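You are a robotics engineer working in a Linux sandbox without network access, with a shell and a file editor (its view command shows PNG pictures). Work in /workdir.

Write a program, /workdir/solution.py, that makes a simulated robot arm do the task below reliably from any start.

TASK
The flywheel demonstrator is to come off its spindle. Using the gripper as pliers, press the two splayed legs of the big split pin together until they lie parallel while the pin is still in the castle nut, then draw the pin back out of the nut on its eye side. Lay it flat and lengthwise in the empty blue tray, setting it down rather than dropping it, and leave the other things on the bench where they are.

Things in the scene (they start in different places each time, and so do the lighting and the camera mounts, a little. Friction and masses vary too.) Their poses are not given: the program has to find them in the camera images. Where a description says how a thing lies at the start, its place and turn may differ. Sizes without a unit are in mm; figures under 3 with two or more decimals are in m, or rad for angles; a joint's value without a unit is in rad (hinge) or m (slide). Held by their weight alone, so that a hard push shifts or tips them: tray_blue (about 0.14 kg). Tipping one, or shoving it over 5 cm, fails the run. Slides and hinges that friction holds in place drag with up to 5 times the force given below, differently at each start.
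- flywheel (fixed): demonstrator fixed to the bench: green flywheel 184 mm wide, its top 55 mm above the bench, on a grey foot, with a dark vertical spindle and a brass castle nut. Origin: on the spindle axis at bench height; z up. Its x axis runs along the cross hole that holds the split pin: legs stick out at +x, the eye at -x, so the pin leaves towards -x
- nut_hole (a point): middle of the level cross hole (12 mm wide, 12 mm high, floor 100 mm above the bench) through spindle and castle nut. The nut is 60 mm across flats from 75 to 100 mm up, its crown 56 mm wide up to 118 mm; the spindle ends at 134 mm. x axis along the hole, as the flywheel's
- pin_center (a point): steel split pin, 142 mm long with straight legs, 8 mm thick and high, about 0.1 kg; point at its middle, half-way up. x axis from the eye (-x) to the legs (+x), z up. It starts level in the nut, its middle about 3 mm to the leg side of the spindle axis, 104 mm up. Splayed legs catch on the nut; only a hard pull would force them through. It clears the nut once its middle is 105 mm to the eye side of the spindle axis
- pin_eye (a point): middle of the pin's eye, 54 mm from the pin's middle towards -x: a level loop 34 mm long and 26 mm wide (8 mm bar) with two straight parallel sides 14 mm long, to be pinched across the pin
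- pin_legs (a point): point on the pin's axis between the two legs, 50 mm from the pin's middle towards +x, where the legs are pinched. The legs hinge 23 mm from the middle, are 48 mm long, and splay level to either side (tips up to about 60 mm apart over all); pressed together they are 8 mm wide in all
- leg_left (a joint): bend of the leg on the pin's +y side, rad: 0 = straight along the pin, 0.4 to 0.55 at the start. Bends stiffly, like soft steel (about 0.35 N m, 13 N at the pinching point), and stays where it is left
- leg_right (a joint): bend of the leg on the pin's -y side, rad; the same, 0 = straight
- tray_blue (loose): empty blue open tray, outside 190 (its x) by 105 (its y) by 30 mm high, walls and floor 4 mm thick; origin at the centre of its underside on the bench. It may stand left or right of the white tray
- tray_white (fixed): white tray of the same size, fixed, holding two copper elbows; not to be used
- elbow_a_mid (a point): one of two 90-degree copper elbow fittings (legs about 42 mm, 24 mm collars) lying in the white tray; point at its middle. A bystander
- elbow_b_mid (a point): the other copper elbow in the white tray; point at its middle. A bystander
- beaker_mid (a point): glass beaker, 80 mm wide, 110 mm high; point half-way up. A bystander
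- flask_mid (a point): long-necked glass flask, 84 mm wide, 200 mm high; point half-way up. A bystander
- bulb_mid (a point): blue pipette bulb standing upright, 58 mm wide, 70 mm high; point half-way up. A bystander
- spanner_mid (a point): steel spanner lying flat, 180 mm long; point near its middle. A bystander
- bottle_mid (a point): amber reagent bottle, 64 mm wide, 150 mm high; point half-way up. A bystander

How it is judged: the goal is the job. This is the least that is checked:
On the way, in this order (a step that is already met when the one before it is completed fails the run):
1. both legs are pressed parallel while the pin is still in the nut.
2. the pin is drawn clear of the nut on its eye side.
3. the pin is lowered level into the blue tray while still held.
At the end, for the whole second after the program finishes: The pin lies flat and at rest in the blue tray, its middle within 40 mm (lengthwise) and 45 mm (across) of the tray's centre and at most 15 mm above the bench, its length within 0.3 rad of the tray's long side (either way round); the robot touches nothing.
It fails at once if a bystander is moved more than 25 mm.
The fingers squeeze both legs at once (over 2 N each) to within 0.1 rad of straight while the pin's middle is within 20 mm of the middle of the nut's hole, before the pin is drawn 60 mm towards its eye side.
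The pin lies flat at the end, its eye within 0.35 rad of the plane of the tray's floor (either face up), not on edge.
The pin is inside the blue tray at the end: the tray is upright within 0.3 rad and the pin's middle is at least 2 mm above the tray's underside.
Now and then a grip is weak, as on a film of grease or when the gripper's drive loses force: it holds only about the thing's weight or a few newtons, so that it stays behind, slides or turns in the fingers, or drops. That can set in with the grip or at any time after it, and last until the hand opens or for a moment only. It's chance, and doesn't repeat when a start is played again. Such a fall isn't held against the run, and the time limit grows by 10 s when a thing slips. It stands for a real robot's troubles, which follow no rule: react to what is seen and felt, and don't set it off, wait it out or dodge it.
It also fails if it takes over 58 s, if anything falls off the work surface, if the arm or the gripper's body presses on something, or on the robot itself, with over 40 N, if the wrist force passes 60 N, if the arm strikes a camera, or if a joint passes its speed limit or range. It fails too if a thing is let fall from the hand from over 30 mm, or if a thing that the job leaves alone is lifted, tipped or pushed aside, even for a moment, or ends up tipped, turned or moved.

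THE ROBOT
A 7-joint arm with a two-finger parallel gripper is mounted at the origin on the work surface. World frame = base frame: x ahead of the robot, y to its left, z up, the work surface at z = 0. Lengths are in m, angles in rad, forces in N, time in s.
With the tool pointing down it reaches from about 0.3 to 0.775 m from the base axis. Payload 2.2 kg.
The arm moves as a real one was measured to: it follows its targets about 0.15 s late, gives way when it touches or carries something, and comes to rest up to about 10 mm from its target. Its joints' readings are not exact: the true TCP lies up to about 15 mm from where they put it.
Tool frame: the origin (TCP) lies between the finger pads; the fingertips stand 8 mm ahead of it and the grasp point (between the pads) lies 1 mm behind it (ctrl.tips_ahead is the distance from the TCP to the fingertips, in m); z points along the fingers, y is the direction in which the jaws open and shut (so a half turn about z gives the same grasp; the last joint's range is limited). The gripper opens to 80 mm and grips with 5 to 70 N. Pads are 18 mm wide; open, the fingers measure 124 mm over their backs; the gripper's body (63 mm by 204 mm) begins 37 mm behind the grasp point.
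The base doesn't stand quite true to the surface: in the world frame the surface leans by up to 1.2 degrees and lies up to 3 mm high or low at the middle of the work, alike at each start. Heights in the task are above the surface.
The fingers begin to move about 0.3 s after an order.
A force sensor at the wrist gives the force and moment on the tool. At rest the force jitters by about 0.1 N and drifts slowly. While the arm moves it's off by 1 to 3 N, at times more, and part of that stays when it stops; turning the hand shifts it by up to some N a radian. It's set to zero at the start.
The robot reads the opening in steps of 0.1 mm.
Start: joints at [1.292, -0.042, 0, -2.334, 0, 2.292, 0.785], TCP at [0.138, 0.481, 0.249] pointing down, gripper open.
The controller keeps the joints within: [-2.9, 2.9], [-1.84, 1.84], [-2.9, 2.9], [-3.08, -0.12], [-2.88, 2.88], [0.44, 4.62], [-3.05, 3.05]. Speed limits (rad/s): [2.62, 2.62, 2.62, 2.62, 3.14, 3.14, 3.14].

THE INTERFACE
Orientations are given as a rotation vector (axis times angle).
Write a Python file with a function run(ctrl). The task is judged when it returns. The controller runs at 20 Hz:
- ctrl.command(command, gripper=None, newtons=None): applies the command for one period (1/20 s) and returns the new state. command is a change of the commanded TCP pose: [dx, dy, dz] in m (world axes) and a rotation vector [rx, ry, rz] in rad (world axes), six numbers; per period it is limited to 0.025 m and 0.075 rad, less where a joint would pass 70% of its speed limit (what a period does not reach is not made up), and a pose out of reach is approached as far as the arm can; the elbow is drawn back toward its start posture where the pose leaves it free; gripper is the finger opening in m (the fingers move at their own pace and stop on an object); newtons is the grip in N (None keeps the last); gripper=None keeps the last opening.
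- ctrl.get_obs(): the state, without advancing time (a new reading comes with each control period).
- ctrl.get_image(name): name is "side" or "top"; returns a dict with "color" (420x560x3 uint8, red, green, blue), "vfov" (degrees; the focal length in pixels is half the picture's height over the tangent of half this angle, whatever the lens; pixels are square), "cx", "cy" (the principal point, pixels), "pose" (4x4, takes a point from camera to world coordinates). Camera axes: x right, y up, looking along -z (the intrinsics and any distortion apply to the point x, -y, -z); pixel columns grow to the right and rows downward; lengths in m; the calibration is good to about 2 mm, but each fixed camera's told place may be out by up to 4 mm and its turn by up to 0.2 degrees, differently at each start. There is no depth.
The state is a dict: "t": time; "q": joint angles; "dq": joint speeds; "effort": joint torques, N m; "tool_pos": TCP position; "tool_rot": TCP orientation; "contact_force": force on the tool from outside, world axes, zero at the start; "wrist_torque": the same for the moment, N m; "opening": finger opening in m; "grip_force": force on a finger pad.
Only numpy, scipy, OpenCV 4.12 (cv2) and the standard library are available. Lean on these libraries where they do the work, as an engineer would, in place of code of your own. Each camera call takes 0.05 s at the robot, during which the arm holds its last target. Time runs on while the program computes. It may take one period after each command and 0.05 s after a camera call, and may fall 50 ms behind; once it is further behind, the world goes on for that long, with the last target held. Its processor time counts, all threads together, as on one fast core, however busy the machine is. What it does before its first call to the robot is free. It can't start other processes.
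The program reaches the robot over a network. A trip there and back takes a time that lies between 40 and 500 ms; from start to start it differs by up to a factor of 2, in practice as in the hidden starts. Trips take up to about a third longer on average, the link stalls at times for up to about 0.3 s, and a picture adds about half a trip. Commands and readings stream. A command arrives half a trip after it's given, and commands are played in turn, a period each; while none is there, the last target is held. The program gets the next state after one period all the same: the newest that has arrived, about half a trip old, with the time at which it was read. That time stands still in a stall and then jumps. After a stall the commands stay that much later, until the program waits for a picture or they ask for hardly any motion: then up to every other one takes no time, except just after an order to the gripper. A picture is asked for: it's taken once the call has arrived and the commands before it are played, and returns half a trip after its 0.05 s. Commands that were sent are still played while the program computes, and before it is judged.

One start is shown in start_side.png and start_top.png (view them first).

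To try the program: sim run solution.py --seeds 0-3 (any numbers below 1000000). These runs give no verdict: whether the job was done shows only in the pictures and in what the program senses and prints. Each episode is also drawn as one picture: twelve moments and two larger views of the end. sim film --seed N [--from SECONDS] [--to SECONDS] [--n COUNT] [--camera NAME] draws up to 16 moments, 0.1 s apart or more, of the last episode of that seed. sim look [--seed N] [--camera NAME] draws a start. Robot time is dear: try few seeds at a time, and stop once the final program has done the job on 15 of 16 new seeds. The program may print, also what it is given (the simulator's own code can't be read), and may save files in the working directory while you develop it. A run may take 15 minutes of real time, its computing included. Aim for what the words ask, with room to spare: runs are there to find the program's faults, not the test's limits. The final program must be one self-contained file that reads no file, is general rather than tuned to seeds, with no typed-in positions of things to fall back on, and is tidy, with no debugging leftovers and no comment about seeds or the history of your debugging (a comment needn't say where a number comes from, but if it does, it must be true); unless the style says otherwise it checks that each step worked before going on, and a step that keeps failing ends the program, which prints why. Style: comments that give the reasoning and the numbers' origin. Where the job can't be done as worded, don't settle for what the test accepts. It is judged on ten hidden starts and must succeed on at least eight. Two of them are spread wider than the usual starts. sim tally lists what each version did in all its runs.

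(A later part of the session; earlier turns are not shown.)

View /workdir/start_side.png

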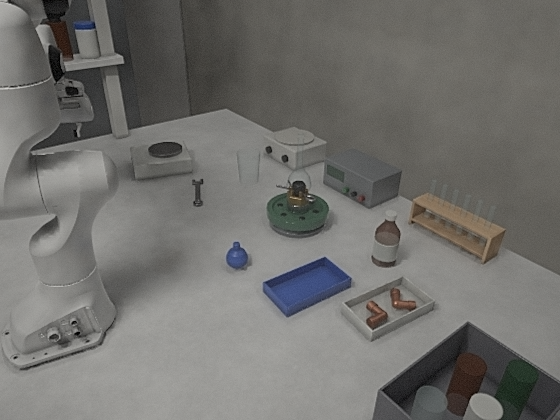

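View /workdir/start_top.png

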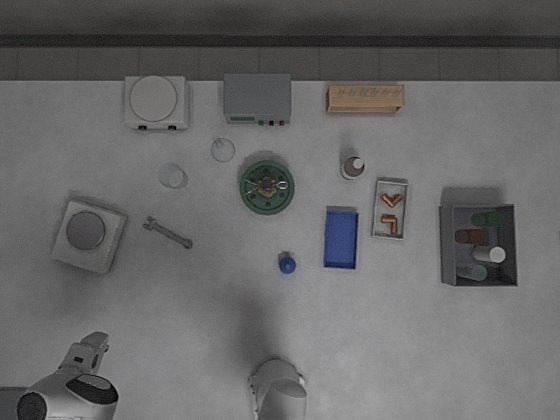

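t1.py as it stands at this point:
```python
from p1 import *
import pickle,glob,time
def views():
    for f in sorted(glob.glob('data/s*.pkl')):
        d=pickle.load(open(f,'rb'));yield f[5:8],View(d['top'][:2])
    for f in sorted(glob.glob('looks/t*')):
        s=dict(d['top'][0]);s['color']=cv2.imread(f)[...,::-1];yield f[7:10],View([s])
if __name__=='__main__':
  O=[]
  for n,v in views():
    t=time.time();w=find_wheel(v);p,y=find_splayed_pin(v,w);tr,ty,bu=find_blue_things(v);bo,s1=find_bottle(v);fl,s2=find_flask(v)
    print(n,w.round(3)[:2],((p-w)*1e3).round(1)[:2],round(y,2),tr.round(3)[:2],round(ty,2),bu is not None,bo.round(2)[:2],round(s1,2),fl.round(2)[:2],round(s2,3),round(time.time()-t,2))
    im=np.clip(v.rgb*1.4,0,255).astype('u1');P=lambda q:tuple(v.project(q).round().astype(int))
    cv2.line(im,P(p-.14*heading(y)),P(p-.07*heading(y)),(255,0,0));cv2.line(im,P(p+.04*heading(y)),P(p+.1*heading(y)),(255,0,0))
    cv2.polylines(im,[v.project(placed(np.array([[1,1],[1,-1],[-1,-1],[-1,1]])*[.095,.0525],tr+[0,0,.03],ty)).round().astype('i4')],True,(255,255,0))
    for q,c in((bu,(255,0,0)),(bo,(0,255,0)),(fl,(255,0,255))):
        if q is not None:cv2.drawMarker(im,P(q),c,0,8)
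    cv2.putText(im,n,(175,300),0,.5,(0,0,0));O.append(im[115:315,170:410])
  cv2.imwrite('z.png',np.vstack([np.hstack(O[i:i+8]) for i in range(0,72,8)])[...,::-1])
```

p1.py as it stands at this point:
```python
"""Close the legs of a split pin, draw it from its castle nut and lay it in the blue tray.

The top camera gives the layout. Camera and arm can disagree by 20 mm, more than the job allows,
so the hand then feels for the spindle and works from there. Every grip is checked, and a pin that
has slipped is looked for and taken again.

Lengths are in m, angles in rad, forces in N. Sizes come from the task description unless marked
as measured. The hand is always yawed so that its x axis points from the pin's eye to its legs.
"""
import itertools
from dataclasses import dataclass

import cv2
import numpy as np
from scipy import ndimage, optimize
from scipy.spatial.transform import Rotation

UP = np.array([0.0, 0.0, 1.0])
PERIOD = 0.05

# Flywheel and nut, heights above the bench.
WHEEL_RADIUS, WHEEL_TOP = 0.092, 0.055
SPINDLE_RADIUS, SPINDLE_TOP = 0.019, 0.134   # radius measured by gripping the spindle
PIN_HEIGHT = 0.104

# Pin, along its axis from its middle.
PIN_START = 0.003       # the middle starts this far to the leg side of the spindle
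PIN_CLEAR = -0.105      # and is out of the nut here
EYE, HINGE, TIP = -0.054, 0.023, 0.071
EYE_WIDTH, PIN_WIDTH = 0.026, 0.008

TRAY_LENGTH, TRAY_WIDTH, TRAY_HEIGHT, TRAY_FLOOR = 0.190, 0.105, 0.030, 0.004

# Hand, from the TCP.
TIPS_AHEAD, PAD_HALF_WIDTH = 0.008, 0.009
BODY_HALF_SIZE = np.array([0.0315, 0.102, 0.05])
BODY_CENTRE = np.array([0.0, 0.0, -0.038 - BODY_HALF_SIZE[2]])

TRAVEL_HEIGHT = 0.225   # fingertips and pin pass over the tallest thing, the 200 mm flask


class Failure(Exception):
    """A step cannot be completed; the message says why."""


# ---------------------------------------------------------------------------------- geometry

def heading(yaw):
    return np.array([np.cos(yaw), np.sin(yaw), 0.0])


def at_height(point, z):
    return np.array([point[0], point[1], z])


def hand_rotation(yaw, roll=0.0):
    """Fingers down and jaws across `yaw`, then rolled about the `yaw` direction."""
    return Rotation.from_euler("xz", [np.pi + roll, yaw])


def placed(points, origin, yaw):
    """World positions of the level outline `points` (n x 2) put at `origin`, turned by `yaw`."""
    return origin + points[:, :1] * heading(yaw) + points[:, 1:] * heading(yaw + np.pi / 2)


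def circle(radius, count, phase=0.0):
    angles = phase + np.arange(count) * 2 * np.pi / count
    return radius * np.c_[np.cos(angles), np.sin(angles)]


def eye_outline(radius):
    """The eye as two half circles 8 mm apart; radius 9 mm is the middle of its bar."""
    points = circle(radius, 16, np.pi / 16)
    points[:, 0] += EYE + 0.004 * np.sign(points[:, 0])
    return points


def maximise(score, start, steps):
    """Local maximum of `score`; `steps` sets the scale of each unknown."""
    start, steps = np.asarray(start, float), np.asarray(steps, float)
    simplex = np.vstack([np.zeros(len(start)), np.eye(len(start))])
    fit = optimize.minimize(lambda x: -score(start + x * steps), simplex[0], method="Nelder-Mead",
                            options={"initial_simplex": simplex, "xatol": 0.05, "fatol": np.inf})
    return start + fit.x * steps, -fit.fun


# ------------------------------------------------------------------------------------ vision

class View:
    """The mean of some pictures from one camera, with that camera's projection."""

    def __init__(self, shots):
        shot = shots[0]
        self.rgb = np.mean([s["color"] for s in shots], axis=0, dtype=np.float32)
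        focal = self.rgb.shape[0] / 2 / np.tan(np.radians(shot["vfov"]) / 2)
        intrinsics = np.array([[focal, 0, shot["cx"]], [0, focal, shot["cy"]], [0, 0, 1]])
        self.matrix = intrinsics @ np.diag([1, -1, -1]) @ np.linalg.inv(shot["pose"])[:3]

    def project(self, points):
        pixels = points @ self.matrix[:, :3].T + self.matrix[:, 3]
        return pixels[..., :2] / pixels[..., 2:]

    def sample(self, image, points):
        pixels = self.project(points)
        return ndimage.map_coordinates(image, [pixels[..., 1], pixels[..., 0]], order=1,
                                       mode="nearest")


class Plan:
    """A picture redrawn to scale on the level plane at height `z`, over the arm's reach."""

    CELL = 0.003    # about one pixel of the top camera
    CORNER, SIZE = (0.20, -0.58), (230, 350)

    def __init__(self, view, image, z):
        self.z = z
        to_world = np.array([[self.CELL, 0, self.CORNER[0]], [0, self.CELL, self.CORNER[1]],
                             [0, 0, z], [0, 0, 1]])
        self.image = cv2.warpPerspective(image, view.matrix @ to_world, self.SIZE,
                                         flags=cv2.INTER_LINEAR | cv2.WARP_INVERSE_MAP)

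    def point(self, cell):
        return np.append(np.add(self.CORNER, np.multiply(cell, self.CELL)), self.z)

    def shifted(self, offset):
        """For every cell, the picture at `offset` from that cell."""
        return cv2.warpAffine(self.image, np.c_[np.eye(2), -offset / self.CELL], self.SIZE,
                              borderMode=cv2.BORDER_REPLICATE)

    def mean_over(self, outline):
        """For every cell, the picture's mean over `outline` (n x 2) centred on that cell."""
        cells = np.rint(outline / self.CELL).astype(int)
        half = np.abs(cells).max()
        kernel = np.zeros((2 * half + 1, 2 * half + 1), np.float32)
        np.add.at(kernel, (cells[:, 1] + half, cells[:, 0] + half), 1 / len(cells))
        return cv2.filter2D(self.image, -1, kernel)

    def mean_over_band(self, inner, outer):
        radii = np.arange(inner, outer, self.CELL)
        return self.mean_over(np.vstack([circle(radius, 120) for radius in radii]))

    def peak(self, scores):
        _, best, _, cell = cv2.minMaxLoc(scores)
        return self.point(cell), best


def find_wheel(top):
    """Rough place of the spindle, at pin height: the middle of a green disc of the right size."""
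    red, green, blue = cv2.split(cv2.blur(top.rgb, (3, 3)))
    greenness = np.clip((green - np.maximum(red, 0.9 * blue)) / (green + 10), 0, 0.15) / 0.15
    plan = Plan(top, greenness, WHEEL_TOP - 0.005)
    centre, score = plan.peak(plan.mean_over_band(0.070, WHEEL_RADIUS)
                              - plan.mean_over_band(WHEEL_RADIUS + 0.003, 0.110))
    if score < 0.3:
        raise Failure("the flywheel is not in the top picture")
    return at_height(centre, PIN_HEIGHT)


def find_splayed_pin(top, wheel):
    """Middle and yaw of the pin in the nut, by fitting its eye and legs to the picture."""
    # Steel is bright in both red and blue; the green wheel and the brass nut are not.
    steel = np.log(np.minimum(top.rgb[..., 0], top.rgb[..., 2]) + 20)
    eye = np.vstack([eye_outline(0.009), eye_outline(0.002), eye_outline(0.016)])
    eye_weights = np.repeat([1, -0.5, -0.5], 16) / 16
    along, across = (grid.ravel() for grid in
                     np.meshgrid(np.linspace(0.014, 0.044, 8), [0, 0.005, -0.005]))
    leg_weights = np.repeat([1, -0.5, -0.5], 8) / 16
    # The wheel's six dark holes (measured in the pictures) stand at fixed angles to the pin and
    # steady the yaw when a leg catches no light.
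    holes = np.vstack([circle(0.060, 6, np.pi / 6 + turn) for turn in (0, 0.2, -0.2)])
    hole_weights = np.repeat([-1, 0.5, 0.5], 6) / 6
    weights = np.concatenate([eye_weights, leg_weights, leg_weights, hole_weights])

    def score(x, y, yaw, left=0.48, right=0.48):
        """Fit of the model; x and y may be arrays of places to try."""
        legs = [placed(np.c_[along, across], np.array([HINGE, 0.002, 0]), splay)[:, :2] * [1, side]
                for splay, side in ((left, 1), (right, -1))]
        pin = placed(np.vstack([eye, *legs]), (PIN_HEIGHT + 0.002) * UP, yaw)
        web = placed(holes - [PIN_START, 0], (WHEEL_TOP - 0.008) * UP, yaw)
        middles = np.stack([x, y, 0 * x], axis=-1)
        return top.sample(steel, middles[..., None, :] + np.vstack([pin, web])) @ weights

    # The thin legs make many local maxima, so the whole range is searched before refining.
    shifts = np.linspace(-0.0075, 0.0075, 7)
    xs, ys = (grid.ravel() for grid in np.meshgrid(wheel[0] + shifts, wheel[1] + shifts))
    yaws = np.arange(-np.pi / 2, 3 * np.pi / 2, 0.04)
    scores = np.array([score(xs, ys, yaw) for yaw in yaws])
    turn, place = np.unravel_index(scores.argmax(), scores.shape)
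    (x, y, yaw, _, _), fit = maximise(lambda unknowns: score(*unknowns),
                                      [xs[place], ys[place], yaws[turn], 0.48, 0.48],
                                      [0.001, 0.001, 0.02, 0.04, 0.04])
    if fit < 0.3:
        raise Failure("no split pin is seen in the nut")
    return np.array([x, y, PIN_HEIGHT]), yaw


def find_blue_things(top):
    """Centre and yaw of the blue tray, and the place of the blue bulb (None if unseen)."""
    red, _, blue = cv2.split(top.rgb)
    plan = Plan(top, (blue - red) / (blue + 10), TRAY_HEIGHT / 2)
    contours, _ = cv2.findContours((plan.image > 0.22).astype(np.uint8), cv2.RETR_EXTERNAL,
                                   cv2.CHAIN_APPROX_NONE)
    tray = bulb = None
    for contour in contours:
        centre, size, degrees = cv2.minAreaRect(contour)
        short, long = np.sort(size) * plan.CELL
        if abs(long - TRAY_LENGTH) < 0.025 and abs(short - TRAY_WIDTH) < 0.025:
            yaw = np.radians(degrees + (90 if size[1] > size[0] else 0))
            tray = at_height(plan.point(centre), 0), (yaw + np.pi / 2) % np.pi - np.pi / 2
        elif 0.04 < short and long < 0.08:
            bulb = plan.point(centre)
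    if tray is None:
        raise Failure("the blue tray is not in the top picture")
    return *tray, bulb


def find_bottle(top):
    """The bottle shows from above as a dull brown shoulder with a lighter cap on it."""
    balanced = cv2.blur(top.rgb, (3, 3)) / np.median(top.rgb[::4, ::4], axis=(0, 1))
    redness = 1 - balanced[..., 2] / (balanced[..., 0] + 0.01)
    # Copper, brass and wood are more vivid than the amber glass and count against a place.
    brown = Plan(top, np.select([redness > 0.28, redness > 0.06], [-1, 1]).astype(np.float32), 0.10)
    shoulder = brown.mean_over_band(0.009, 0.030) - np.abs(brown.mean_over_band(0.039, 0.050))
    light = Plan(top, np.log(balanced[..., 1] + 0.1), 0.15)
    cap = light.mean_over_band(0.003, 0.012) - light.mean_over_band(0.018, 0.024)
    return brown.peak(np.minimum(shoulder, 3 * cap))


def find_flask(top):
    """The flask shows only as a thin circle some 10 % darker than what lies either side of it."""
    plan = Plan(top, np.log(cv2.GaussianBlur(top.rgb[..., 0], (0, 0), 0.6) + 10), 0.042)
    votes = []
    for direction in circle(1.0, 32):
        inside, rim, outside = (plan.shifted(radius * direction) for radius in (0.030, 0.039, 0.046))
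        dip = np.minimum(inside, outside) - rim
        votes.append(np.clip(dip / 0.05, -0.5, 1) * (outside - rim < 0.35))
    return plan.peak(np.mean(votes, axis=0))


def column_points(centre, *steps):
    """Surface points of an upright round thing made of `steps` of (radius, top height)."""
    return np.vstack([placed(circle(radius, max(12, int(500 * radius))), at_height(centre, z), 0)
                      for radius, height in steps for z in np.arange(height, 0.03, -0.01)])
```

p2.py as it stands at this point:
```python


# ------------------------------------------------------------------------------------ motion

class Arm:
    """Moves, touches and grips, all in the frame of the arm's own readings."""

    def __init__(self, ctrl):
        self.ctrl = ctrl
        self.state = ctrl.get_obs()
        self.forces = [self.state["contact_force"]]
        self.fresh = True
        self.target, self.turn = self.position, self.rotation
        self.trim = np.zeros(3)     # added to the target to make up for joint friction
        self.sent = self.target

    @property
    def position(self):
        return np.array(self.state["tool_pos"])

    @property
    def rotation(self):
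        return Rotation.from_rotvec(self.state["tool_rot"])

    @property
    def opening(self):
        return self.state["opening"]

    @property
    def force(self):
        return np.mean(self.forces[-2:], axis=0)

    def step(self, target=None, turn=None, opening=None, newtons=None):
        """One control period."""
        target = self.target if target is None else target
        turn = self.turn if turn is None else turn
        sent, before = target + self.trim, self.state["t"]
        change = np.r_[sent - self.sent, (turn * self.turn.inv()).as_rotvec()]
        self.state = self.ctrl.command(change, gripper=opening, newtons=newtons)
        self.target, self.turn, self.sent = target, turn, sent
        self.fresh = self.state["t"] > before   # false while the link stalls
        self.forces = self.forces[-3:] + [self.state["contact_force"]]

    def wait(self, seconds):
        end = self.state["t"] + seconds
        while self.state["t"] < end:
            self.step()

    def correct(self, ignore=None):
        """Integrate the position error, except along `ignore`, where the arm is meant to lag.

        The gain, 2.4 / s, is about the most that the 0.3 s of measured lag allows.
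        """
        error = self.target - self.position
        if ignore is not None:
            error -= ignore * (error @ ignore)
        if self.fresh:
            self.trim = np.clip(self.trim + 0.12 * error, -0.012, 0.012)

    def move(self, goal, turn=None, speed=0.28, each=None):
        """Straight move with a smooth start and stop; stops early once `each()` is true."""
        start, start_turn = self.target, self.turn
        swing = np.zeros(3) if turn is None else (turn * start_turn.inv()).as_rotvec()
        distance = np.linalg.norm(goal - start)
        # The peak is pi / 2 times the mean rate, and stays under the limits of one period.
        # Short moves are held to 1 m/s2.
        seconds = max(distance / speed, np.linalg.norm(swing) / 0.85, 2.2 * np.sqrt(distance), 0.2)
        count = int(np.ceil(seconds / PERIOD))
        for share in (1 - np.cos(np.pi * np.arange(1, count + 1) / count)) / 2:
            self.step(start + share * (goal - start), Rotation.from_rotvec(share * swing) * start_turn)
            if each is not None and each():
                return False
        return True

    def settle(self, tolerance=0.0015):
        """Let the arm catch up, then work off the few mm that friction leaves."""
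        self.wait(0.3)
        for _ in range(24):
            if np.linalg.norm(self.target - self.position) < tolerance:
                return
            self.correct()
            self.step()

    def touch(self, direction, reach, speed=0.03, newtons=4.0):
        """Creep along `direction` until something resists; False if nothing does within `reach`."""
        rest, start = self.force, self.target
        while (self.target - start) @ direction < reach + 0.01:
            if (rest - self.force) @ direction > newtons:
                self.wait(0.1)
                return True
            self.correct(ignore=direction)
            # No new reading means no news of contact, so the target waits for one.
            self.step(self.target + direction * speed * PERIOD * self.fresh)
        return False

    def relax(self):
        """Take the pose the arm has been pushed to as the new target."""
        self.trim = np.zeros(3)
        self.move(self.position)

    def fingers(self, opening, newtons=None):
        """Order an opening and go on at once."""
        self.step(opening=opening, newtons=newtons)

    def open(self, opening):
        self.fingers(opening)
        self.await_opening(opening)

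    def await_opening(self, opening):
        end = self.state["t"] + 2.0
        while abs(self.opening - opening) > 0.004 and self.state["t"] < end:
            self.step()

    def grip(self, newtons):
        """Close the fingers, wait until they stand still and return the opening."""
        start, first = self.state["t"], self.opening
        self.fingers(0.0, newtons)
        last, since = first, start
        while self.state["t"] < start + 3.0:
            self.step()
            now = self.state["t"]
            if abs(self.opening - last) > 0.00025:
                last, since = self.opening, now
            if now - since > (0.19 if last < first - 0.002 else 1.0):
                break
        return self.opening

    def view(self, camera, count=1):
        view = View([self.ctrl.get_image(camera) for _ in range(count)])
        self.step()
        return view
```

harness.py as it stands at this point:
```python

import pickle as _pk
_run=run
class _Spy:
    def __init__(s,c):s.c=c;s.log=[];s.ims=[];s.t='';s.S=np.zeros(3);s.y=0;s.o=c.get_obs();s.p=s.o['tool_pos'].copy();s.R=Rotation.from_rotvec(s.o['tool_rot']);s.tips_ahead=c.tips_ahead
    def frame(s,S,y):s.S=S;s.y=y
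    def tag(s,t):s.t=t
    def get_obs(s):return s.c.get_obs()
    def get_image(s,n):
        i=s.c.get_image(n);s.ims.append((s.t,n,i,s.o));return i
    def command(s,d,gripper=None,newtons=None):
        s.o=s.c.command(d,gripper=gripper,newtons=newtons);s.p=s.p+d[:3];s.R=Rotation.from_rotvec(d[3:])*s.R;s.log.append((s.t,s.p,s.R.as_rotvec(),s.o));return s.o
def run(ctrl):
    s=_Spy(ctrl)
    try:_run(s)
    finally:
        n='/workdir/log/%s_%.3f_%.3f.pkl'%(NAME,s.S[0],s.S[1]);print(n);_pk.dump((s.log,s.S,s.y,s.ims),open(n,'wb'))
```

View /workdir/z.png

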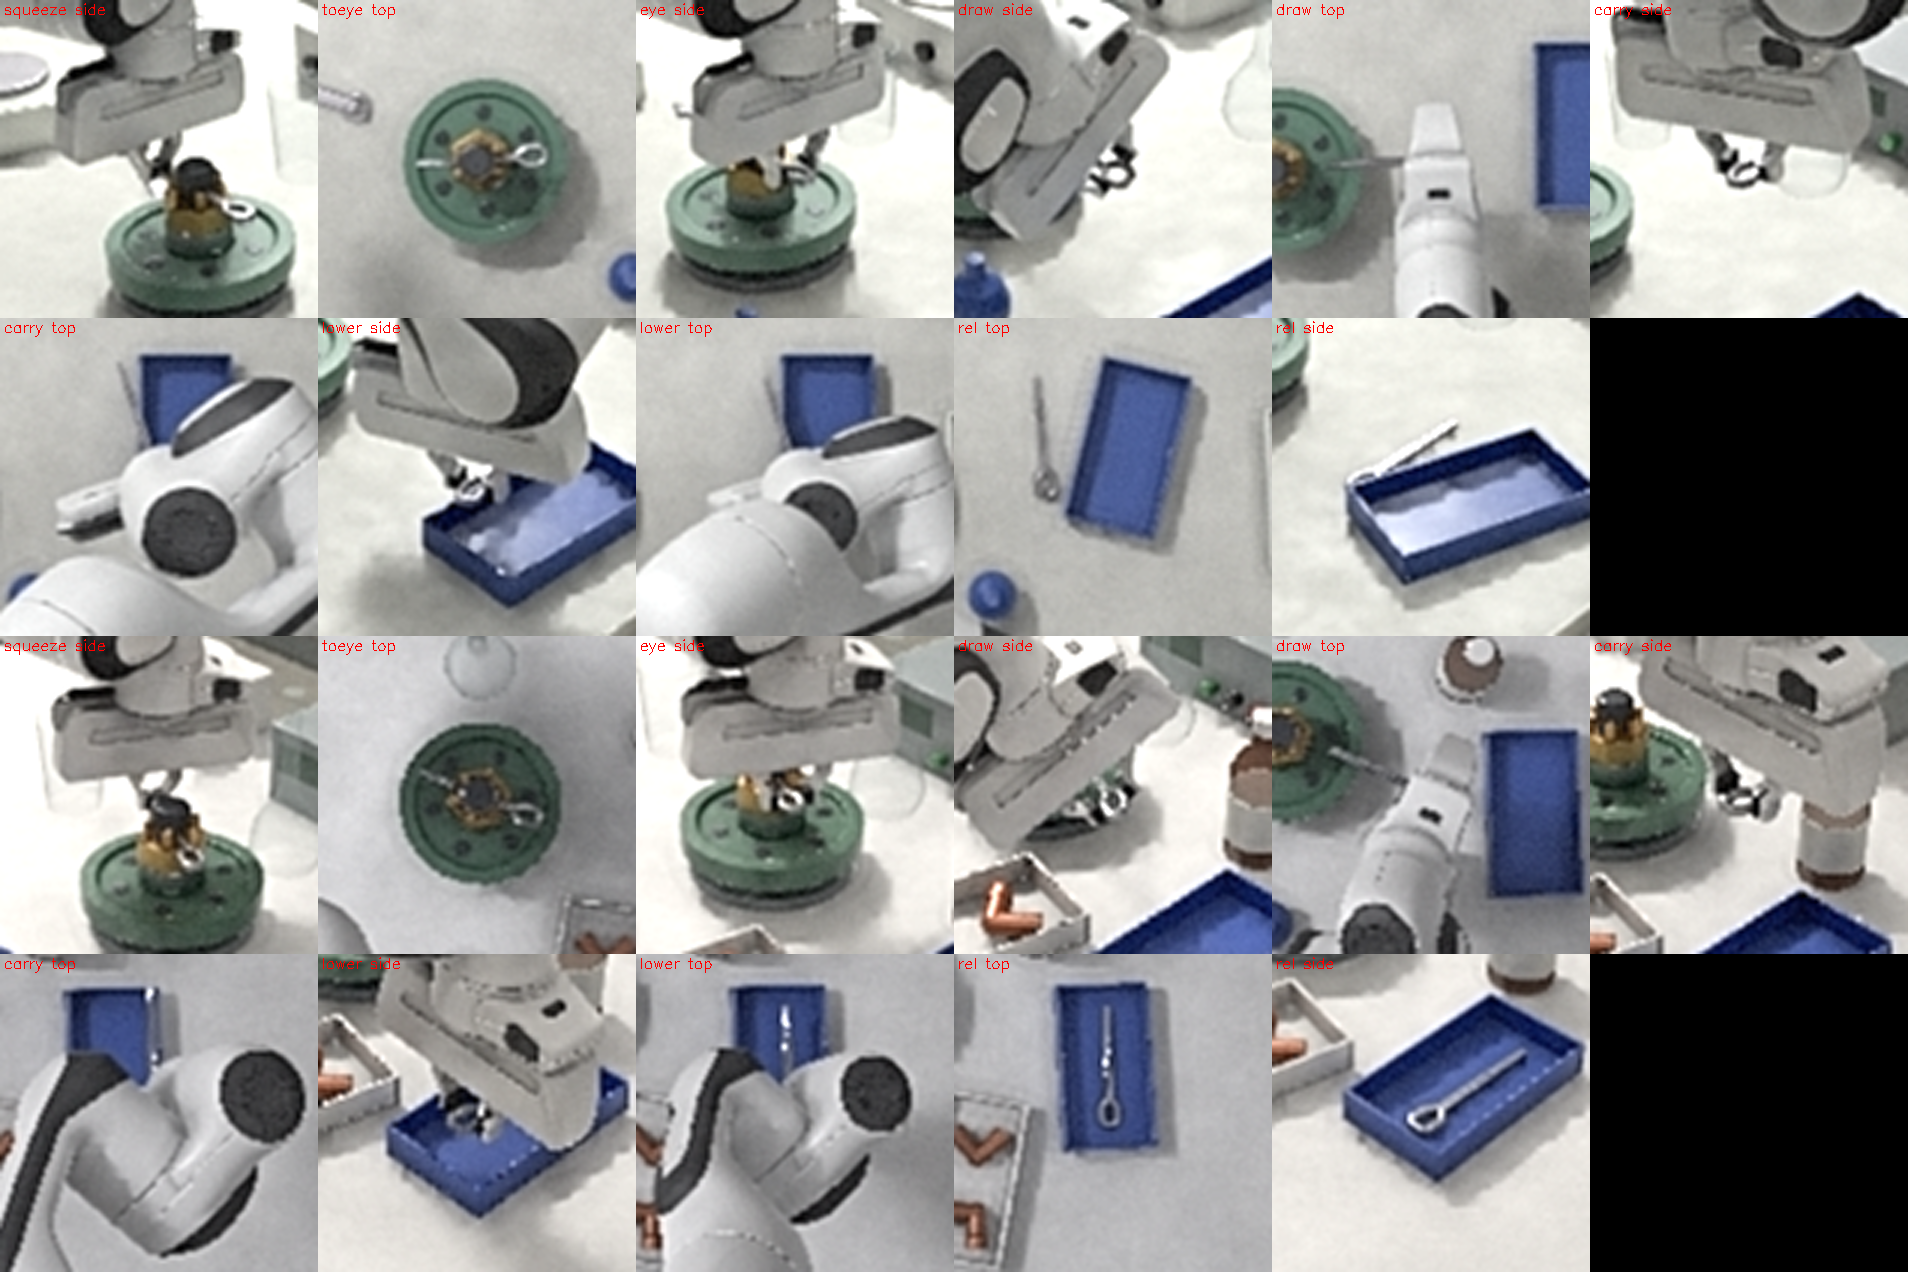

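```bash
cd /workdir; python3 - <<'E'
s=open('p1.py').read()
s=s.replace('''EYE_WIDTH, PIN_WIDTH = 0.026, 0.008
''','''BALANCE = -0.011        # centre of mass of 72 mm of bar in the eye and 108 mm of shank and legs
EYE_WIDTH, PIN_WIDTH = 0.026, 0.008
''')
s=s.replace('''PIN_HEIGHT = 0.104
''','''NUT_HALF_WIDTH = 0.030
PIN_HEIGHT = 0.104
''')
s=s.replace('''TRAVEL_HEIGHT = 0.225   # fingertips and pin pass over the tallest thing, the 200 mm flask
''','''TRAVEL_HEIGHT = 0.230   # fingertips and pin pass over the tallest thing, the 200 mm flask
LOOKOUT = np.array([0.25, 0.20, 0.28])  # here the arm hides the work from neither camera
ROOM = 0.015            # gap wanted between the hand's body and anything else
FULL_GRIP, SOFT_GRIP = 70.0, 8.0
ATTEMPTS = 4
''')
s=s.replace('''# ---------------------------------------------------------------------------------- geometry
''','''class Slip(Exception):
    """The pin is not in the fingers as it should be, and has to be looked for."""


# ---------------------------------------------------------------------------------- geometry
''')
s=s.replace('''    def sample(self, image, points):''','''    def slide(self, point, z):
        """The point at height `z` that this camera sees in the same pixel as `point`."""
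        return point + (point - self.place) * (z - point[2]) / (point[2] - self.place[2])

    def sample(self, image, points):''')
s=s.replace('''np.linalg.inv(shot["pose"])[:3]
''','''np.linalg.inv(shot["pose"])[:3]
        self.place = shot["pose"][:3, 3]
''')
s=s.replace('''    def mean_over(self, outline):
        """For every cell, the picture's mean over `outline` (n x 2) centred on that cell."""
''','''    def mean_over(self, outline, weights=1.0):
        """For every cell, the picture's mean over `outline` (n x 2) centred on that cell."""
''').replace("half), 1 / len(cells))","half), weights / len(cells))")
s=s.replace('''    centre, score = brown.peak''','''XX''')
s=s.replace('''    return brown.peak(np.minimum(shoulder, 3 * cap))''','''    centre, score = brown.peak(np.minimum(shoulder, 3 * cap))
    return centre if score > 0.3 else None''')
s=s.replace('''    return plan.peak(np.mean(votes, axis=0))''','''    centre, score = plan.peak(np.mean(votes, axis=0))
    return centre if score > 0.33 else None''')
a=s.index('def column_points')
s=s[:a]+'''@dataclass
class Sighting:
    """Where the pin was seen: its middle and the unit vector from its eye to its legs."""
    middle: np.ndarray
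    axis: np.ndarray
    in_nut: bool = False

    @property
    def yaw(self):
        return np.arctan2(self.axis[1], self.axis[0])


class PinFinder:
    """Finds the closed pin wherever it lies, as a pin-shaped change from the first pictures."""

    # Each part is points on the steel (weights above 0) against points beside it (below 0).
    SHANK = (np.array([(x, y) for y in (0, 0.011, -0.011) for x in np.linspace(-0.030, 0.066, 25)]),
             np.repeat([3, -1.5, -1.5], 25))
    LOOP = np.vstack([eye_outline(0.009), eye_outline(0.021)]), np.repeat([2, -2], 16)

    def __init__(self, top, side, middle, yaw):
        self.middle, self.yaw = middle, yaw
        # The pin is painted out of the first top picture, so that it shows at its old place too.
        mask = np.zeros(top.rgb.shape[:2], np.uint8)
        for outline in (eye_outline(0.009), [[EYE, 0], [-0.028, 0]],
                        [[0.066, 0.025], [0.026, 0], [0.066, -0.025]]):
            pixels = np.rint(top.project(placed(np.array(outline), middle, yaw))).astype(np.int32)
            cv2.polylines(mask, [pixels], False, 255, 3)
        self.top = cv2.inpaint(top.rgb.astype(np.uint8), mask, 2, cv2.INPAINT_TELEA)
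        self.side = side.rgb

    @staticmethod
    def change(before, now):
        """0 to 1: thin changes only, since broad ones are the arm and its shadows."""
        ratio = np.clip(128 + 80 * np.log((now + 10) / (before + 10.0)), 0, 255).astype(np.uint8)
        thin = cv2.absdiff(ratio, cv2.medianBlur(ratio, 19)).max(axis=2) / np.float32(80)
        return np.clip((thin - 0.04) / 0.12, 0, 1)

    def fit(self, view, change, middle, axis, hidden_within=0.0):
        """How well shank and eye match; points nearer the spindle than `hidden_within` are left out."""
        across = np.cross(UP, axis) / np.linalg.norm(axis[:2])
        scores = []
        for outline, weights in (self.SHANK, self.LOOP):
            points = middle + outline[:, :1] * axis + outline[:, 1:] * across
            seen = np.abs((points - self.middle) @ axis + PIN_START) >= hidden_within
            scores.append(np.mean(view.sample(change, points[seen]) * weights[seen]))
        return np.array(scores)

    def find(self, top, side):
        """The pin's pose, or None if nothing like it is seen."""
        change = self.change(self.top, top.rgb)

        def both_parts(*pose):
            return np.sqrt(np.prod(np.maximum(self.fit(top, change, *pose), 1e-3)))

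        axis = heading(self.yaw)
        across = np.cross(UP, axis)
        places = [self.middle + along * axis + aside * across
                  for along in np.arange(-0.094, 0.008, 0.002) for aside in (-0.003, 0, 0.003)]
        nut_fit, nut_place = max(((both_parts(place, axis, NUT_HALF_WIDTH), place) for place in places),
                                 key=lambda result: result[0])

        plan = Plan(top, change, 0.01)
        candidates = []
        for yaw in np.arange(0, 2 * np.pi, np.pi / 24):
            shank, loop = (plan.mean_over(placed(outline, np.zeros(3), yaw)[:, :2], weights)
                           for outline, weights in (self.SHANK, self.LOOP))
            candidates.append((*plan.peak(np.maximum(shank, 0) * loop), yaw))
        place, _, yaw = max(candidates, key=lambda result: result[1])
        (x, y, yaw), free_fit = maximise(
            lambda pose: both_parts(at_height(pose, plan.z), heading(pose[2])),
            [*place[:2], yaw], [0.002, 0.002, 0.04])
        place = np.array([x, y, plan.z])

        if max(nut_fit, free_fit) < 0.25:
            return None
        same_place = np.linalg.norm(top.slide(place, PIN_HEIGHT) - nut_place) < 0.015
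        if nut_fit > free_fit or (same_place and nut_fit > 0.25):
            return Sighting(nut_place, axis, in_nut=True)
        return self.raised(top, side, place, yaw)

    def raised(self, top, side, middle, yaw):
        """The pin may lie on or lean against something: the side camera gives its ends' heights."""
        change = self.change(self.side, side.rgb)
        eye, tip = middle + EYE * heading(yaw), middle + TIP * heading(yaw)

        def pose(eye_height, tip_height):
            start = top.slide(eye, eye_height)
            level = at_height(top.slide(tip, tip_height) - start, 0)
            rise = (tip_height - eye_height) / (TIP - EYE)
            axis = level / np.linalg.norm(level) * np.sqrt(1 - rise ** 2) + rise * UP
            return Sighting(start - EYE * axis, axis)

        def score(sighting):
            shank, loop = self.fit(side, change, sighting.middle, sighting.axis)
            # Lying flat and low is likeliest, and is what remains if the side view is blocked.
            return shank + loop / 2 - 0.5 * abs(sighting.axis[2]) - 2 * abs(sighting.middle[2] - 0.006)

        heights = np.arange(-0.002, 0.085, 0.004)
        return max(itertools.starmap(pose, itertools.product(heights, heights)), key=score)


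# ---------------------------------------------------------------------------------- planning

def column_points(centre, *steps):
    """Surface points of an upright round thing made of `steps` of (radius, top height)."""
    return np.vstack([placed(circle(radius, max(12, int(500 * radius))), at_height(centre, z), 0)
                      for radius, height in steps for z in np.arange(height, 0.03, -0.01)])


def clearance(obstacles, point, turn):
    """Gap between the hand's body and the nearest obstacle point; below 0 if they overlap."""
    outside = np.abs(turn.inv().apply(obstacles - point) - BODY_CENTRE) - BODY_HALF_SIZE
    return np.min(np.linalg.norm(np.maximum(outside, 0), axis=1) + np.minimum(outside.max(axis=1), 0))


def first_with_room(options):
    """From (gap, choice) pairs in order of preference: the first with ROOM, or else the roomiest."""
    best = None
    for option in options:
        if option[0] >= ROOM:
            return option
        if best is None or option[0] > best[0]:
            best = option
    return best


def wrist_reaches(point, yaw):
    """The last joint stands at 0.785 + bearing - yaw (as in the start pose) and ends at 3.05."""
    return abs(0.785 + np.arctan2(point[1], point[0]) - yaw) < 2.9


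class Layout:
    """What stands where, in the top camera's frame, and how the 204 mm hand gets round it."""

    def __init__(self, top):
        self.pin, self.yaw = find_splayed_pin(top, find_wheel(top))
        self.spindle = self.pin - PIN_START * heading(self.yaw)
        self.tray, self.tray_yaw, bulb = find_blue_things(top)
        # Necks and shoulders are measured in the pictures. The beaker, 110 mm high, stays under
        # the hand's body at the nut, and the trays and the spanner stay under it everywhere.
        things = [(find_flask(top), (0.042, 0.085), (0.013, 0.200)),
                  (find_bottle(top), (0.032, 0.115), (0.016, 0.150)),
                  (bulb, (0.029, 0.050), (0.012, 0.070)),
                  (self.spindle, (WHEEL_RADIUS, WHEEL_TOP))]
        self.obstacles = np.vstack([column_points(*thing) for thing in things if thing[0] is not None])

    def in_tray_frame(self, point):
        return Rotation.from_euler("z", -self.tray_yaw).apply(point - self.tray)

    def placing(self, hold):
        """(gap, (hand point, yaw)) for laying down the pin when it is held `hold` from its middle."""
        # The tray leaves the pin 20 mm at each end and the fingers 23 mm (by the eye, 14 mm) at
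        # each side; 10 mm of that are kept for errors. The pin's yaw may use half its tolerance.
        sideways = 0.004 if hold == EYE else 0.012

        def options():
            for share, flip in itertools.product((0, 0.5, 1), (0, np.pi)):
                for along, aside, skew in set(itertools.product((0, share, -share), repeat=3)):
                    offset = np.array([[0.008 * along + hold * np.cos(flip), sideways * aside]])
                    point = placed(offset, self.tray, self.tray_yaw)[0]
                    yaw = self.tray_yaw + flip + 0.15 * skew
                    if wrist_reaches(point, yaw):
                        yield clearance(self.obstacles, point + 0.010 * UP, hand_rotation(yaw)), (point, yaw)

        return first_with_room(options())

    def drawing(self, middle):
        """(gap, strokes) to draw the pin from `middle`; a stroke is (hold, roll, middle at its end).

        Held at its balance point the pin cannot swing down if the grip weakens, so that is the
        first choice: a short pull on the eye bares the shank. If the flask stands beside the
        way, one pull on the eye with the hand rolled towards the robot passes it. If it stands
        in the way, two equal strokes keep the hand nearest to the nut.
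        """
        axis, out = heading(self.yaw), PIN_CLEAR - 0.010
        inwards = np.sign(np.cross(UP, axis) @ self.spindle)
        if middle < -0.030:     # the shank is bare already, and the pin sags away from the nut
            hold = max(BALANCE, -0.055 - middle)
            plans = [[(hold, inwards * roll, out)] for roll in (0, 0.4, 0.55, 0.7)]
        else:
            plans = [[(EYE, 0, -0.035), (BALANCE, 0, out)],
                     *([(EYE, inwards * roll, out)] for roll in (0, 0.4, 0.55, 0.7)),
                     [(EYE, 0, -0.052), (0.008, 0, out + 0.004)]]

        def gap(strokes):
            hold, roll, end = strokes[-1]
            furthest = min(stroke[0] + stroke[2] for stroke in strokes)
            way = [clearance(self.obstacles, self.spindle + along * axis, hand_rotation(self.yaw, roll))
                   for along in np.linspace(EYE, furthest, 5)]
            return min(*way, self.placing(hold)[0])

        return first_with_room((gap(strokes), strokes) for strokes in plans)

    def picking(self, pin):
        """(gap, (hold, hand point, yaw)) for taking up a pin that has fallen."""
        def options():
            for hold in (BALANCE, -0.025, 0.005, 0.020, EYE):
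                point = pin.middle + hold * pin.axis
                # Of the two hand yaws that fit, the one within the wrist's range is taken.
                yaw = (pin.yaw + 0.785) % np.pi - 0.785
                flipped = np.cos(yaw - pin.yaw) < 0
                gap = clearance(self.obstacles, point, hand_rotation(yaw))
                yield gap, (hold, flipped, point, yaw)

        return first_with_room(options())
'''
open('p1.py','w').write(s)

s=open('p2.py').read()
s=s.replace('''    def settle(self,''','''    def travel(self, goal, turn, each=None):
        """A long move. What a joint's speed limit cuts from it is lost, so it is checked and redone."""
        for _ in range(ATTEMPTS):
            self.trim = np.zeros(3)
            self.move(goal, turn, each=each)
            self.wait(0.35)
            if (np.linalg.norm(goal - self.position) < 0.012
                    and (turn * self.rotation.inv()).magnitude() < 0.05):
                return
            self.wait(0.3)
            if (np.linalg.norm(goal - self.position) < 0.012
                    and (turn * self.rotation.inv()).magnitude() < 0.05):
                return
            self.target = self.sent = self.position
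            self.turn = self.rotation
        raise Failure(f"the arm does not reach {goal.round(3)}")

    def settle(self,''')
a=s.index('    def touch(');b=s.index('    def fingers(')
s=s[:a]+'''    def touch(self, direction, reach, speed=0.03, newtons=4.0, rest=None, each=None):
        """Creep along `direction` until something resists; False if nothing does within `reach`."""
        rest = self.force if rest is None else rest
        start = self.position
        # The target runs up to about 10 mm ahead of the hand, and further once it presses.
        while (self.position - start) @ direction < reach and (self.target - start) @ direction < reach + 0.03:
            if (rest - self.force) @ direction > newtons:
                self.wait(0.1)
                return True
            self.correct(ignore=direction)
            # No new reading means no news of contact, so the target waits for one.
            self.step(self.target + direction * speed * PERIOD * self.fresh)
            if each is not None:
                each()
        return False

'''+s[b:]
s=s.replace('''    def grip(self, newtons):
        """Close the fingers, wait''','''    def grip(self, newtons, opening=0.0):
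        """Close the fingers, wait''').replace("self.fingers(0.0, newtons)","self.fingers(opening, newtons)")
open('p2.py','w').write(s)
E
cat > p3.py <<'E'


# ----------------------------------------------------------------------------------- the job

class Job:
    def __init__(self, ctrl):
        self.arm = Arm(ctrl)
        self.arm.fingers(0.0, 20)   # closed, the fingers are the probe for the spindle
        top, side = self.arm.view("top", 2), self.arm.view("side", 2)
        self.layout = Layout(top)
        self.finder = PinFinder(top, side, self.layout.pin, self.layout.yaw)
        self.axis = heading(self.layout.yaw)
        self.offset = np.zeros(3)   # from the camera's frame to the arm's, found by touch

    def at_nut(self, along, height):
        """Arm coordinates of a point over the pin's line, `along` it from the spindle."""
        return at_height(self.layout.spindle, height) + along * self.axis + self.offset

    def shift_offset(self, direction, expected):
        """The hand is known by touch to be at `expected`, as far as `direction` goes."""
        self.offset = self.offset + direction * ((self.arm.position - expected) @ direction)

    def feel_spindle(self):
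        """Touch the spindle's top, then its side, then grip it: one coordinate from each."""
        arm = self.arm
        arm.travel(self.at_nut(0, TRAVEL_HEIGHT), hand_rotation(self.layout.yaw))
        on_top = SPINDLE_TOP + TIPS_AHEAD
        arm.move(self.at_nut(0, on_top + 0.022))
        arm.wait(0.3)
        if not arm.touch(-UP, 0.040):
            raise Failure("the spindle is not felt where it was seen")
        self.shift_offset(UP, self.at_nut(0, on_top))

        # At this height the fingertips are half-way between the nut's crown and the spindle's top.
        beside, over = on_top - 0.008, on_top + 0.010
        against = SPINDLE_RADIUS + PAD_HALF_WIDTH
        for along, height in ((0, over), (against + 0.022, over), (against + 0.022, beside)):
            arm.move(self.at_nut(along, height))
        arm.wait(0.2)
        if not arm.touch(-self.axis, 0.042):
            raise Failure("the side of the spindle is not felt")
        self.shift_offset(self.axis, self.at_nut(against, beside))

        arm.fingers(0.08)
        arm.trim = np.zeros(3)
        arm.move(self.at_nut(against + 0.006, beside))
        for _ in range(ATTEMPTS):
            arm.open(0.08)
            arm.move(self.at_nut(0, beside))
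            arm.settle(0.003)
            # The arm is soft (about 0.7 N/mm), so the closing fingers pull it onto the spindle.
            width = arm.grip(25)
            self.shift_offset(np.cross(UP, self.axis), self.at_nut(0, beside))
            if abs(width - 2 * SPINDLE_RADIUS) < 0.003:
                return
            print(f"spindle gripped at {width * 1000:.1f} mm, gripping again")
        raise Failure("the fingers do not close on the spindle")

    def close_legs(self):
        arm = self.arm
        arm.fingers(0.08)
        arm.trim = np.zeros(3)
        arm.move(at_height(self.at_nut(0, 0), arm.position[2]))
        arm.await_opening(0.06)
        # The pads cover the legs' tips, where they have most leverage.
        along = PIN_START + TIP - PAD_HALF_WIDTH - 0.002
        arm.move(self.at_nut(along, SPINDLE_TOP))
        arm.move(self.at_nut(along, PIN_HEIGHT))
        arm.settle(0.002)
        for _ in range(ATTEMPTS):
            # 2 mm under the pin's width: the pads give a little, and more would cross the tips.
            width = arm.grip(FULL_GRIP, PIN_WIDTH - 0.002)
            print(f"legs pressed to {width * 1000:.1f} mm with {arm.state['grip_force']:.0f} N")
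            if width < PIN_WIDTH:
                return
            arm.open(min(width + 0.02, 0.08))
        raise Failure("the legs cannot be pressed together")

    def take(self, hold):
        """Grip the pin `hold` from its middle, and make sure of it by width and force."""
        arm = self.arm
        expected = EYE_WIDTH if hold == EYE else PIN_WIDTH
        for _ in range(ATTEMPTS):
            width = arm.grip(FULL_GRIP)
            if not max(expected - 0.006, EMPTY) < width < expected + 0.004:
                arm.open(width + 0.02)
                raise Slip(f"the fingers closed to {width * 1000:.1f} mm, not {expected * 1000:.0f}")
            if arm.state["grip_force"] > FULL_GRIP / 2:
                return
            print(f"grip of only {arm.state['grip_force']:.0f} N, gripping again")
            arm.open(width + 0.015)
        raise Failure("the gripper has no force")

    def check_held(self):
        if self.arm.opening < EMPTY:
            raise Slip("the pin has left the fingers")

    def draw(self, middle):
        """Draw the pin, now `middle` from the spindle, out of the nut; returns where it is held."""
        arm, upright = self.arm, hand_rotation(self.layout.yaw)
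        gap, strokes = self.layout.drawing(middle)
        print(f"drawing with {gap * 1000:.0f} mm to spare:", np.round(strokes, 3).tolist())
        if gap < -0.005:
            raise Failure("there is no room for the hand to draw the pin and lay it down")
        # The TCP goes 2 mm above the pin's axis, so the fingertips end just below the pin.
        height, over = PIN_HEIGHT + 0.002, SPINDLE_TOP + TIPS_AHEAD + 0.010
        arm.fingers(0.05)
        if arm.position[2] < over + self.offset[2]:
            arm.await_opening(0.02)
            arm.trim = np.zeros(3)
            arm.move(at_height(arm.target, over + self.offset[2]))
        else:
            arm.travel(self.at_nut(middle + strokes[0][0], TRAVEL_HEIGHT), upright)
        arm.move(self.at_nut(middle + strokes[0][0], over))

        for number, (hold, roll, end) in enumerate(strokes):
            if number:
                arm.open(EYE_WIDTH + 0.018)     # wide enough to pass along the eye
            arm.move(self.at_nut(middle + hold, height))
            arm.settle()
            self.take(hold)
            grasp = self.at_nut(middle + hold, height) + (arm.position - arm.target) @ self.axis * self.axis
            if roll:
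                arm.move(arm.target, hand_rotation(self.layout.yaw, roll))
            arm.trim = np.zeros(3)
            # 1 mm up takes the pin's weight off the floor of the hole, which has 4 mm of play.
            self.pull(grasp + (end - middle) * self.axis + 0.001 * UP)
            middle = end

        # A pin that has slid in the fingers may still reach into the nut, and then holds the hand down.
        for _ in range(ATTEMPTS):
            low = arm.target
            if not arm.touch(UP, 0.018, speed=0.05, newtons=5.0, each=self.check_held):
                break
            arm.move(low)
            self.pull(low - 0.012 * self.axis)
        else:
            raise Failure("the pin does not come clear of the nut")
        arm.move(at_height(arm.target, TRAVEL_HEIGHT + self.offset[2]), each=self.check_held)
        if roll:
            arm.move(arm.target, upright, each=self.check_held)
        return hold

    def pull(self, goal):
        """Pull along the pin's line. Closed legs slide with a few N; more means they have caught."""
        arm, rest = self.arm, self.arm.force

        def caught():
            self.check_held()
            return (arm.force - rest) @ self.axis > 20

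        if not arm.move(goal, speed=0.09, each=caught):
            raise Failure("the pin is stuck in the nut")
        arm.wait(0.3)
        for _ in range(20):
            if (arm.position - goal) @ self.axis < 0.002:
                break
            arm.correct()
            arm.step()
        self.check_held()

    def pick_up(self, pin):
        """Take up a fallen pin; returns where it is held, along the hand's x axis."""
        arm, layout = self.arm, self.layout
        gap, (hold, flipped, point, yaw) = layout.picking(pin)
        if gap < 0:
            raise Failure("the fallen pin lies too close to other things to be picked up")
        opening = (EYE_WIDTH if hold == EYE else PIN_WIDTH) + 0.022
        inside = layout.in_tray_frame(point)
        if np.all(np.abs(inside[:2]) < [TRAY_LENGTH / 2, TRAY_WIDTH / 2]) and point[2] < 0.02:
            # The fingers, 14 mm thick at the tip, have to pass inside the tray's side walls.
            limit = TRAY_WIDTH / 2 - 0.004 - 0.014 - opening / 2
            shift = np.clip(np.clip(inside[1], -limit, limit) - inside[1], -0.007, 0.007)
            point = point + shift * heading(layout.tray_yaw + np.pi / 2)
        point = point + self.offset
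        arm.fingers(opening)
        arm.travel(at_height(point, TRAVEL_HEIGHT + self.offset[2]), hand_rotation(yaw))
        arm.move(point + 0.045 * UP)
        arm.settle(0.003)
        # Heights from the cameras are good to about 6 mm, so a low pin is felt for by its support.
        depth = 0.020 if pin.middle[2] < 0.016 else 0.0
        if arm.touch(-UP, arm.position[2] - point[2] + depth, speed=0.035, newtons=3.0):
            arm.move(arm.position + 0.003 * UP)
        else:
            arm.move(at_height(arm.target, arm.position[2]))
        self.take(hold)
        arm.move(arm.target + 0.03 * UP, speed=0.05, each=self.check_held)
        arm.move(at_height(arm.target, TRAVEL_HEIGHT + self.offset[2]), each=self.check_held)
        return -hold if flipped else hold

    def lay_down(self, hold):
        arm = self.arm
        _, (point, yaw) = self.layout.placing(hold)
        point = point + self.offset
        arm.travel(point + TRAVEL_HEIGHT * UP, hand_rotation(yaw), each=self.check_held)
        # The feeling starts high enough for a pin that has turned upright in the fingers.
        arm.move(point + (TIP + abs(hold) + 0.020) * UP, each=self.check_held)
        arm.wait(0.25)
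        rest, down = arm.force, point[2] + TRAY_FLOOR + TIPS_AHEAD

        def descend(speed, newtons):
            if not arm.touch(-UP, arm.position[2] - down + 0.02, speed, newtons, rest, self.check_held):
                raise Failure("the floor of the tray is not felt")

        descend(0.045, 3.5)
        # Held softly, a tilted pin turns level as the hand comes the rest of the way down.
        arm.fingers(0.0, SOFT_GRIP)
        arm.wait(0.3)
        for stroke in (0.03, -0.03, None):
            descend(0.025, 7.0)
            if arm.position[2] < down + 0.015:
                break
            if stroke is None:
                raise Failure("the pin cannot be lowered into the tray")
            # Too steep to slide on its end: lean it over along the tray first.
            print("the pin stands on its end, leaning it over")
            arm.move(arm.target + stroke * heading(yaw), speed=0.04)
        print("down", ((arm.position-point)*1000).round(1), arm.state['t'])
        arm.move(at_height(arm.target, arm.position[2] + 0.001))
        arm.open(arm.opening + 0.012)

    def look(self):
        """Withdraw the hand and find the pin."""
        arm = self.arm
        arm.move(at_height(arm.target, TRAVEL_HEIGHT + self.offset[2]))
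        arm.move(LOOKOUT, hand_rotation(np.pi / 4))
        for _ in range(2):
            arm.wait(0.15)
            top = arm.view("top", 2)
            pin = self.finder.find(top, arm.view("side"))
            if pin is not None:
                self.layout.tray, self.layout.tray_yaw, _ = find_blue_things(top)
                return pin
        raise Failure("the pin is nowhere to be seen")

    def lies_in_tray(self, pin):
        along, aside, height = self.layout.in_tray_frame(pin.middle)
        print("in tray", np.round([along,aside,height,pin.yaw - self.layout.tray_yaw,pin.axis[2]],3))
        return (abs(along) < 0.028 and abs(aside) < 0.040 and height < 0.022
                and abs(np.sin(pin.yaw - self.layout.tray_yaw)) < 0.25)

    def do(self):
        self.feel_spindle()
        print("offset", (self.offset*1000).round(1))
        self.close_legs()
        pin = Sighting(self.layout.pin, self.axis, in_nut=True)
        for _ in range(ATTEMPTS):
            laid = False
            try:
                if pin.in_nut:
                    hold = self.draw((pin.middle - self.layout.spindle) @ self.axis)
                else:
                    hold = self.pick_up(pin)
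                self.lay_down(hold)
                laid = True
            except Slip as slip:
                print(f"{self.arm.state['t']:.1f} s: {slip}")
            pin = self.look()
            # A pin that has fallen into the tray is taken up again: it is to be set down.
            if laid and self.lies_in_tray(pin):
                print(f"done after {self.arm.state['t']:.1f} s: the pin lies in the blue tray")
                return
            print("the pin is", "in the nut" if pin.in_nut else "lying", "at", pin.middle.round(3), pin.axis.round(2))
        raise Failure(f"the pin is not in the tray after {ATTEMPTS} attempts")


def run(ctrl):
    try:
        Job(ctrl).do()
    except Failure as failure:
        print("stopped:", failure)
E
sed -i 's/^ATTEMPTS = 4/EMPTY = 0.002           # an opening below this holds nothing\nATTEMPTS = 4/' p1.py
cat > harness.py <<'E'

import pickle as _pk, sys as _sys
_run=run
class _Spy:
    def __init__(s,c):s.c=c;s.log=[];s.ims=[];s.t='';s.S=np.zeros(3);s.y=0;s.o=c.get_obs();s.p=s.o['tool_pos'].copy();s.R=Rotation.from_rotvec(s.o['tool_rot']);s.tips_ahead=c.tips_ahead;s.n={};s.g=0;s.N=20
    def where(s):
        f=_sys._getframe(2);names=[]
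        while f:
            j=f.f_locals.get('self')
            if isinstance(j,Job):
                names.append(f.f_code.co_name)
                if hasattr(j,'layout'):s.S=at_height(j.layout.spindle,0);s.y=j.layout.yaw
            f=f.f_back
        s.t='.'.join(n[:5] for n in names[::-1] if n!='do');s.n[s.t]=s.n.get(s.t,0)+1
    def get_obs(s):return s.c.get_obs()
    def get_image(s,n):
        s.where();i=s.c.get_image(n);s.ims.append((s.t,n,i,s.o));return i
    def command(s,d,gripper=None,newtons=None):
        s.where();gripper,newtons=FAULT(s,gripper,newtons)
        s.o=s.c.command(d,gripper=gripper,newtons=newtons);s.p=s.p+d[:3];s.R=Rotation.from_rotvec(d[3:])*s.R;s.log.append((s.t,s.p,s.R.as_rotvec(),s.o));return s.o
def FAULT(s,g,n):return g,n
def run(ctrl):
    s=_Spy(ctrl)
    try:_run(s)
    finally:
        n='/workdir/log/%s_%.3f_%.3f.pkl'%(NAME,s.S[0],s.S[1]);print(n);_pk.dump((s.log,s.S,s.y,s.ims),open(n,'wb'))
E
cat > mk.sh <<'E'
cat p1.py p2.py p3.py > solution.py; (cat solution.py harness.py; echo "NAME='$1'"; [ -n "$2" ] && cat $2) > dev.py; true
E
sh mk.sh a; python3 - <<'E'
from solution import *
from t1 import views
import time
for n,v in views():
    t=time.time();L=Layout(v);g,st=L.drawing(.003);t=time.time()-t
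    if g<.015 or len(st)!=2 or t>.45:print(n,round(g,3),np.round(st,3).tolist(),round(t,2))
import pickle,glob
for f in glob.glob('log/e2*'):
    l,S,y,ims=pickle.load(open(f,'rb'));G=lambda t,n:View([i[2] for i in ims if i[:2]==(t,n)])
    L=Layout(G('','top'));F=PinFinder(G('','top'),G('','side'),L.pin,L.yaw);t=time.time()
    print(F.find(G('rel','top'),G('rel','side')),L.tray,time.time()-t);p=F.find(G('toeye','top'),G('rel','side'));print(p,(p.middle-L.spindle)@p.axis)
E
```

```text
s01 0.018 [[-0.054, -0.0, -0.115]] 0.27
s09 0.018 [[-0.054, -0.7, -0.115]] 0.2
s10 0.019 [[-0.054, -0.0, -0.115]] 0.29
105 0.017 [[-0.054, -0.55, -0.115]] 0.22
108 0.024 [[-0.054, -0.55, -0.115]] 0.2
120 0.006 [[-0.054, 0.0, -0.052], [0.008, 0.0, -0.111]] 0.29
124 0.026 [[-0.054, -0.4, -0.115]] 0.25
138 0.021 [[-0.054, -0.4, -0.115]] 0.24
144 0.008 [[-0.054, -0.0, -0.115]] 0.3
147 0.018 [[-0.054, -0.7, -0.115]] 0.26
151 0.016 [[-0.054, -0.0, -0.115]] 0.25
155 0.025 [[-0.054, -0.4, -0.115]] 0.31
Sighting(middle=array([ 0.52765325, -0.06267202,  0.002     ]), axis=array([0.99774417, 0.06713095, 0.        ]), in_nut=False) [ 0.5371776  -0.18417006  0.        ] 1.8751823902130127
Sighting(middle=array([0.47638178, 0.16078423, 0.104     ]), axis=array([-0.08735198,  0.99617751,  0.        ]), in_nut=True) 0.0030000000000000764
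Sighting(middle=array([ 0.55410613, -0.24304754,  0.002544  ]), axis=array([ 0.99534853,  0.07200907, -0.064     ]), in_nut=False) [ 0.55194022 -0.24068451  0.        ] 1.9246108531951904
Sighting(middle=array([0.46713012, 0.30184496, 0.006     ]), axis=array([0.70695569, 0.70725784, 0.        ]), in_nut=False) 0.06403468028376506
```

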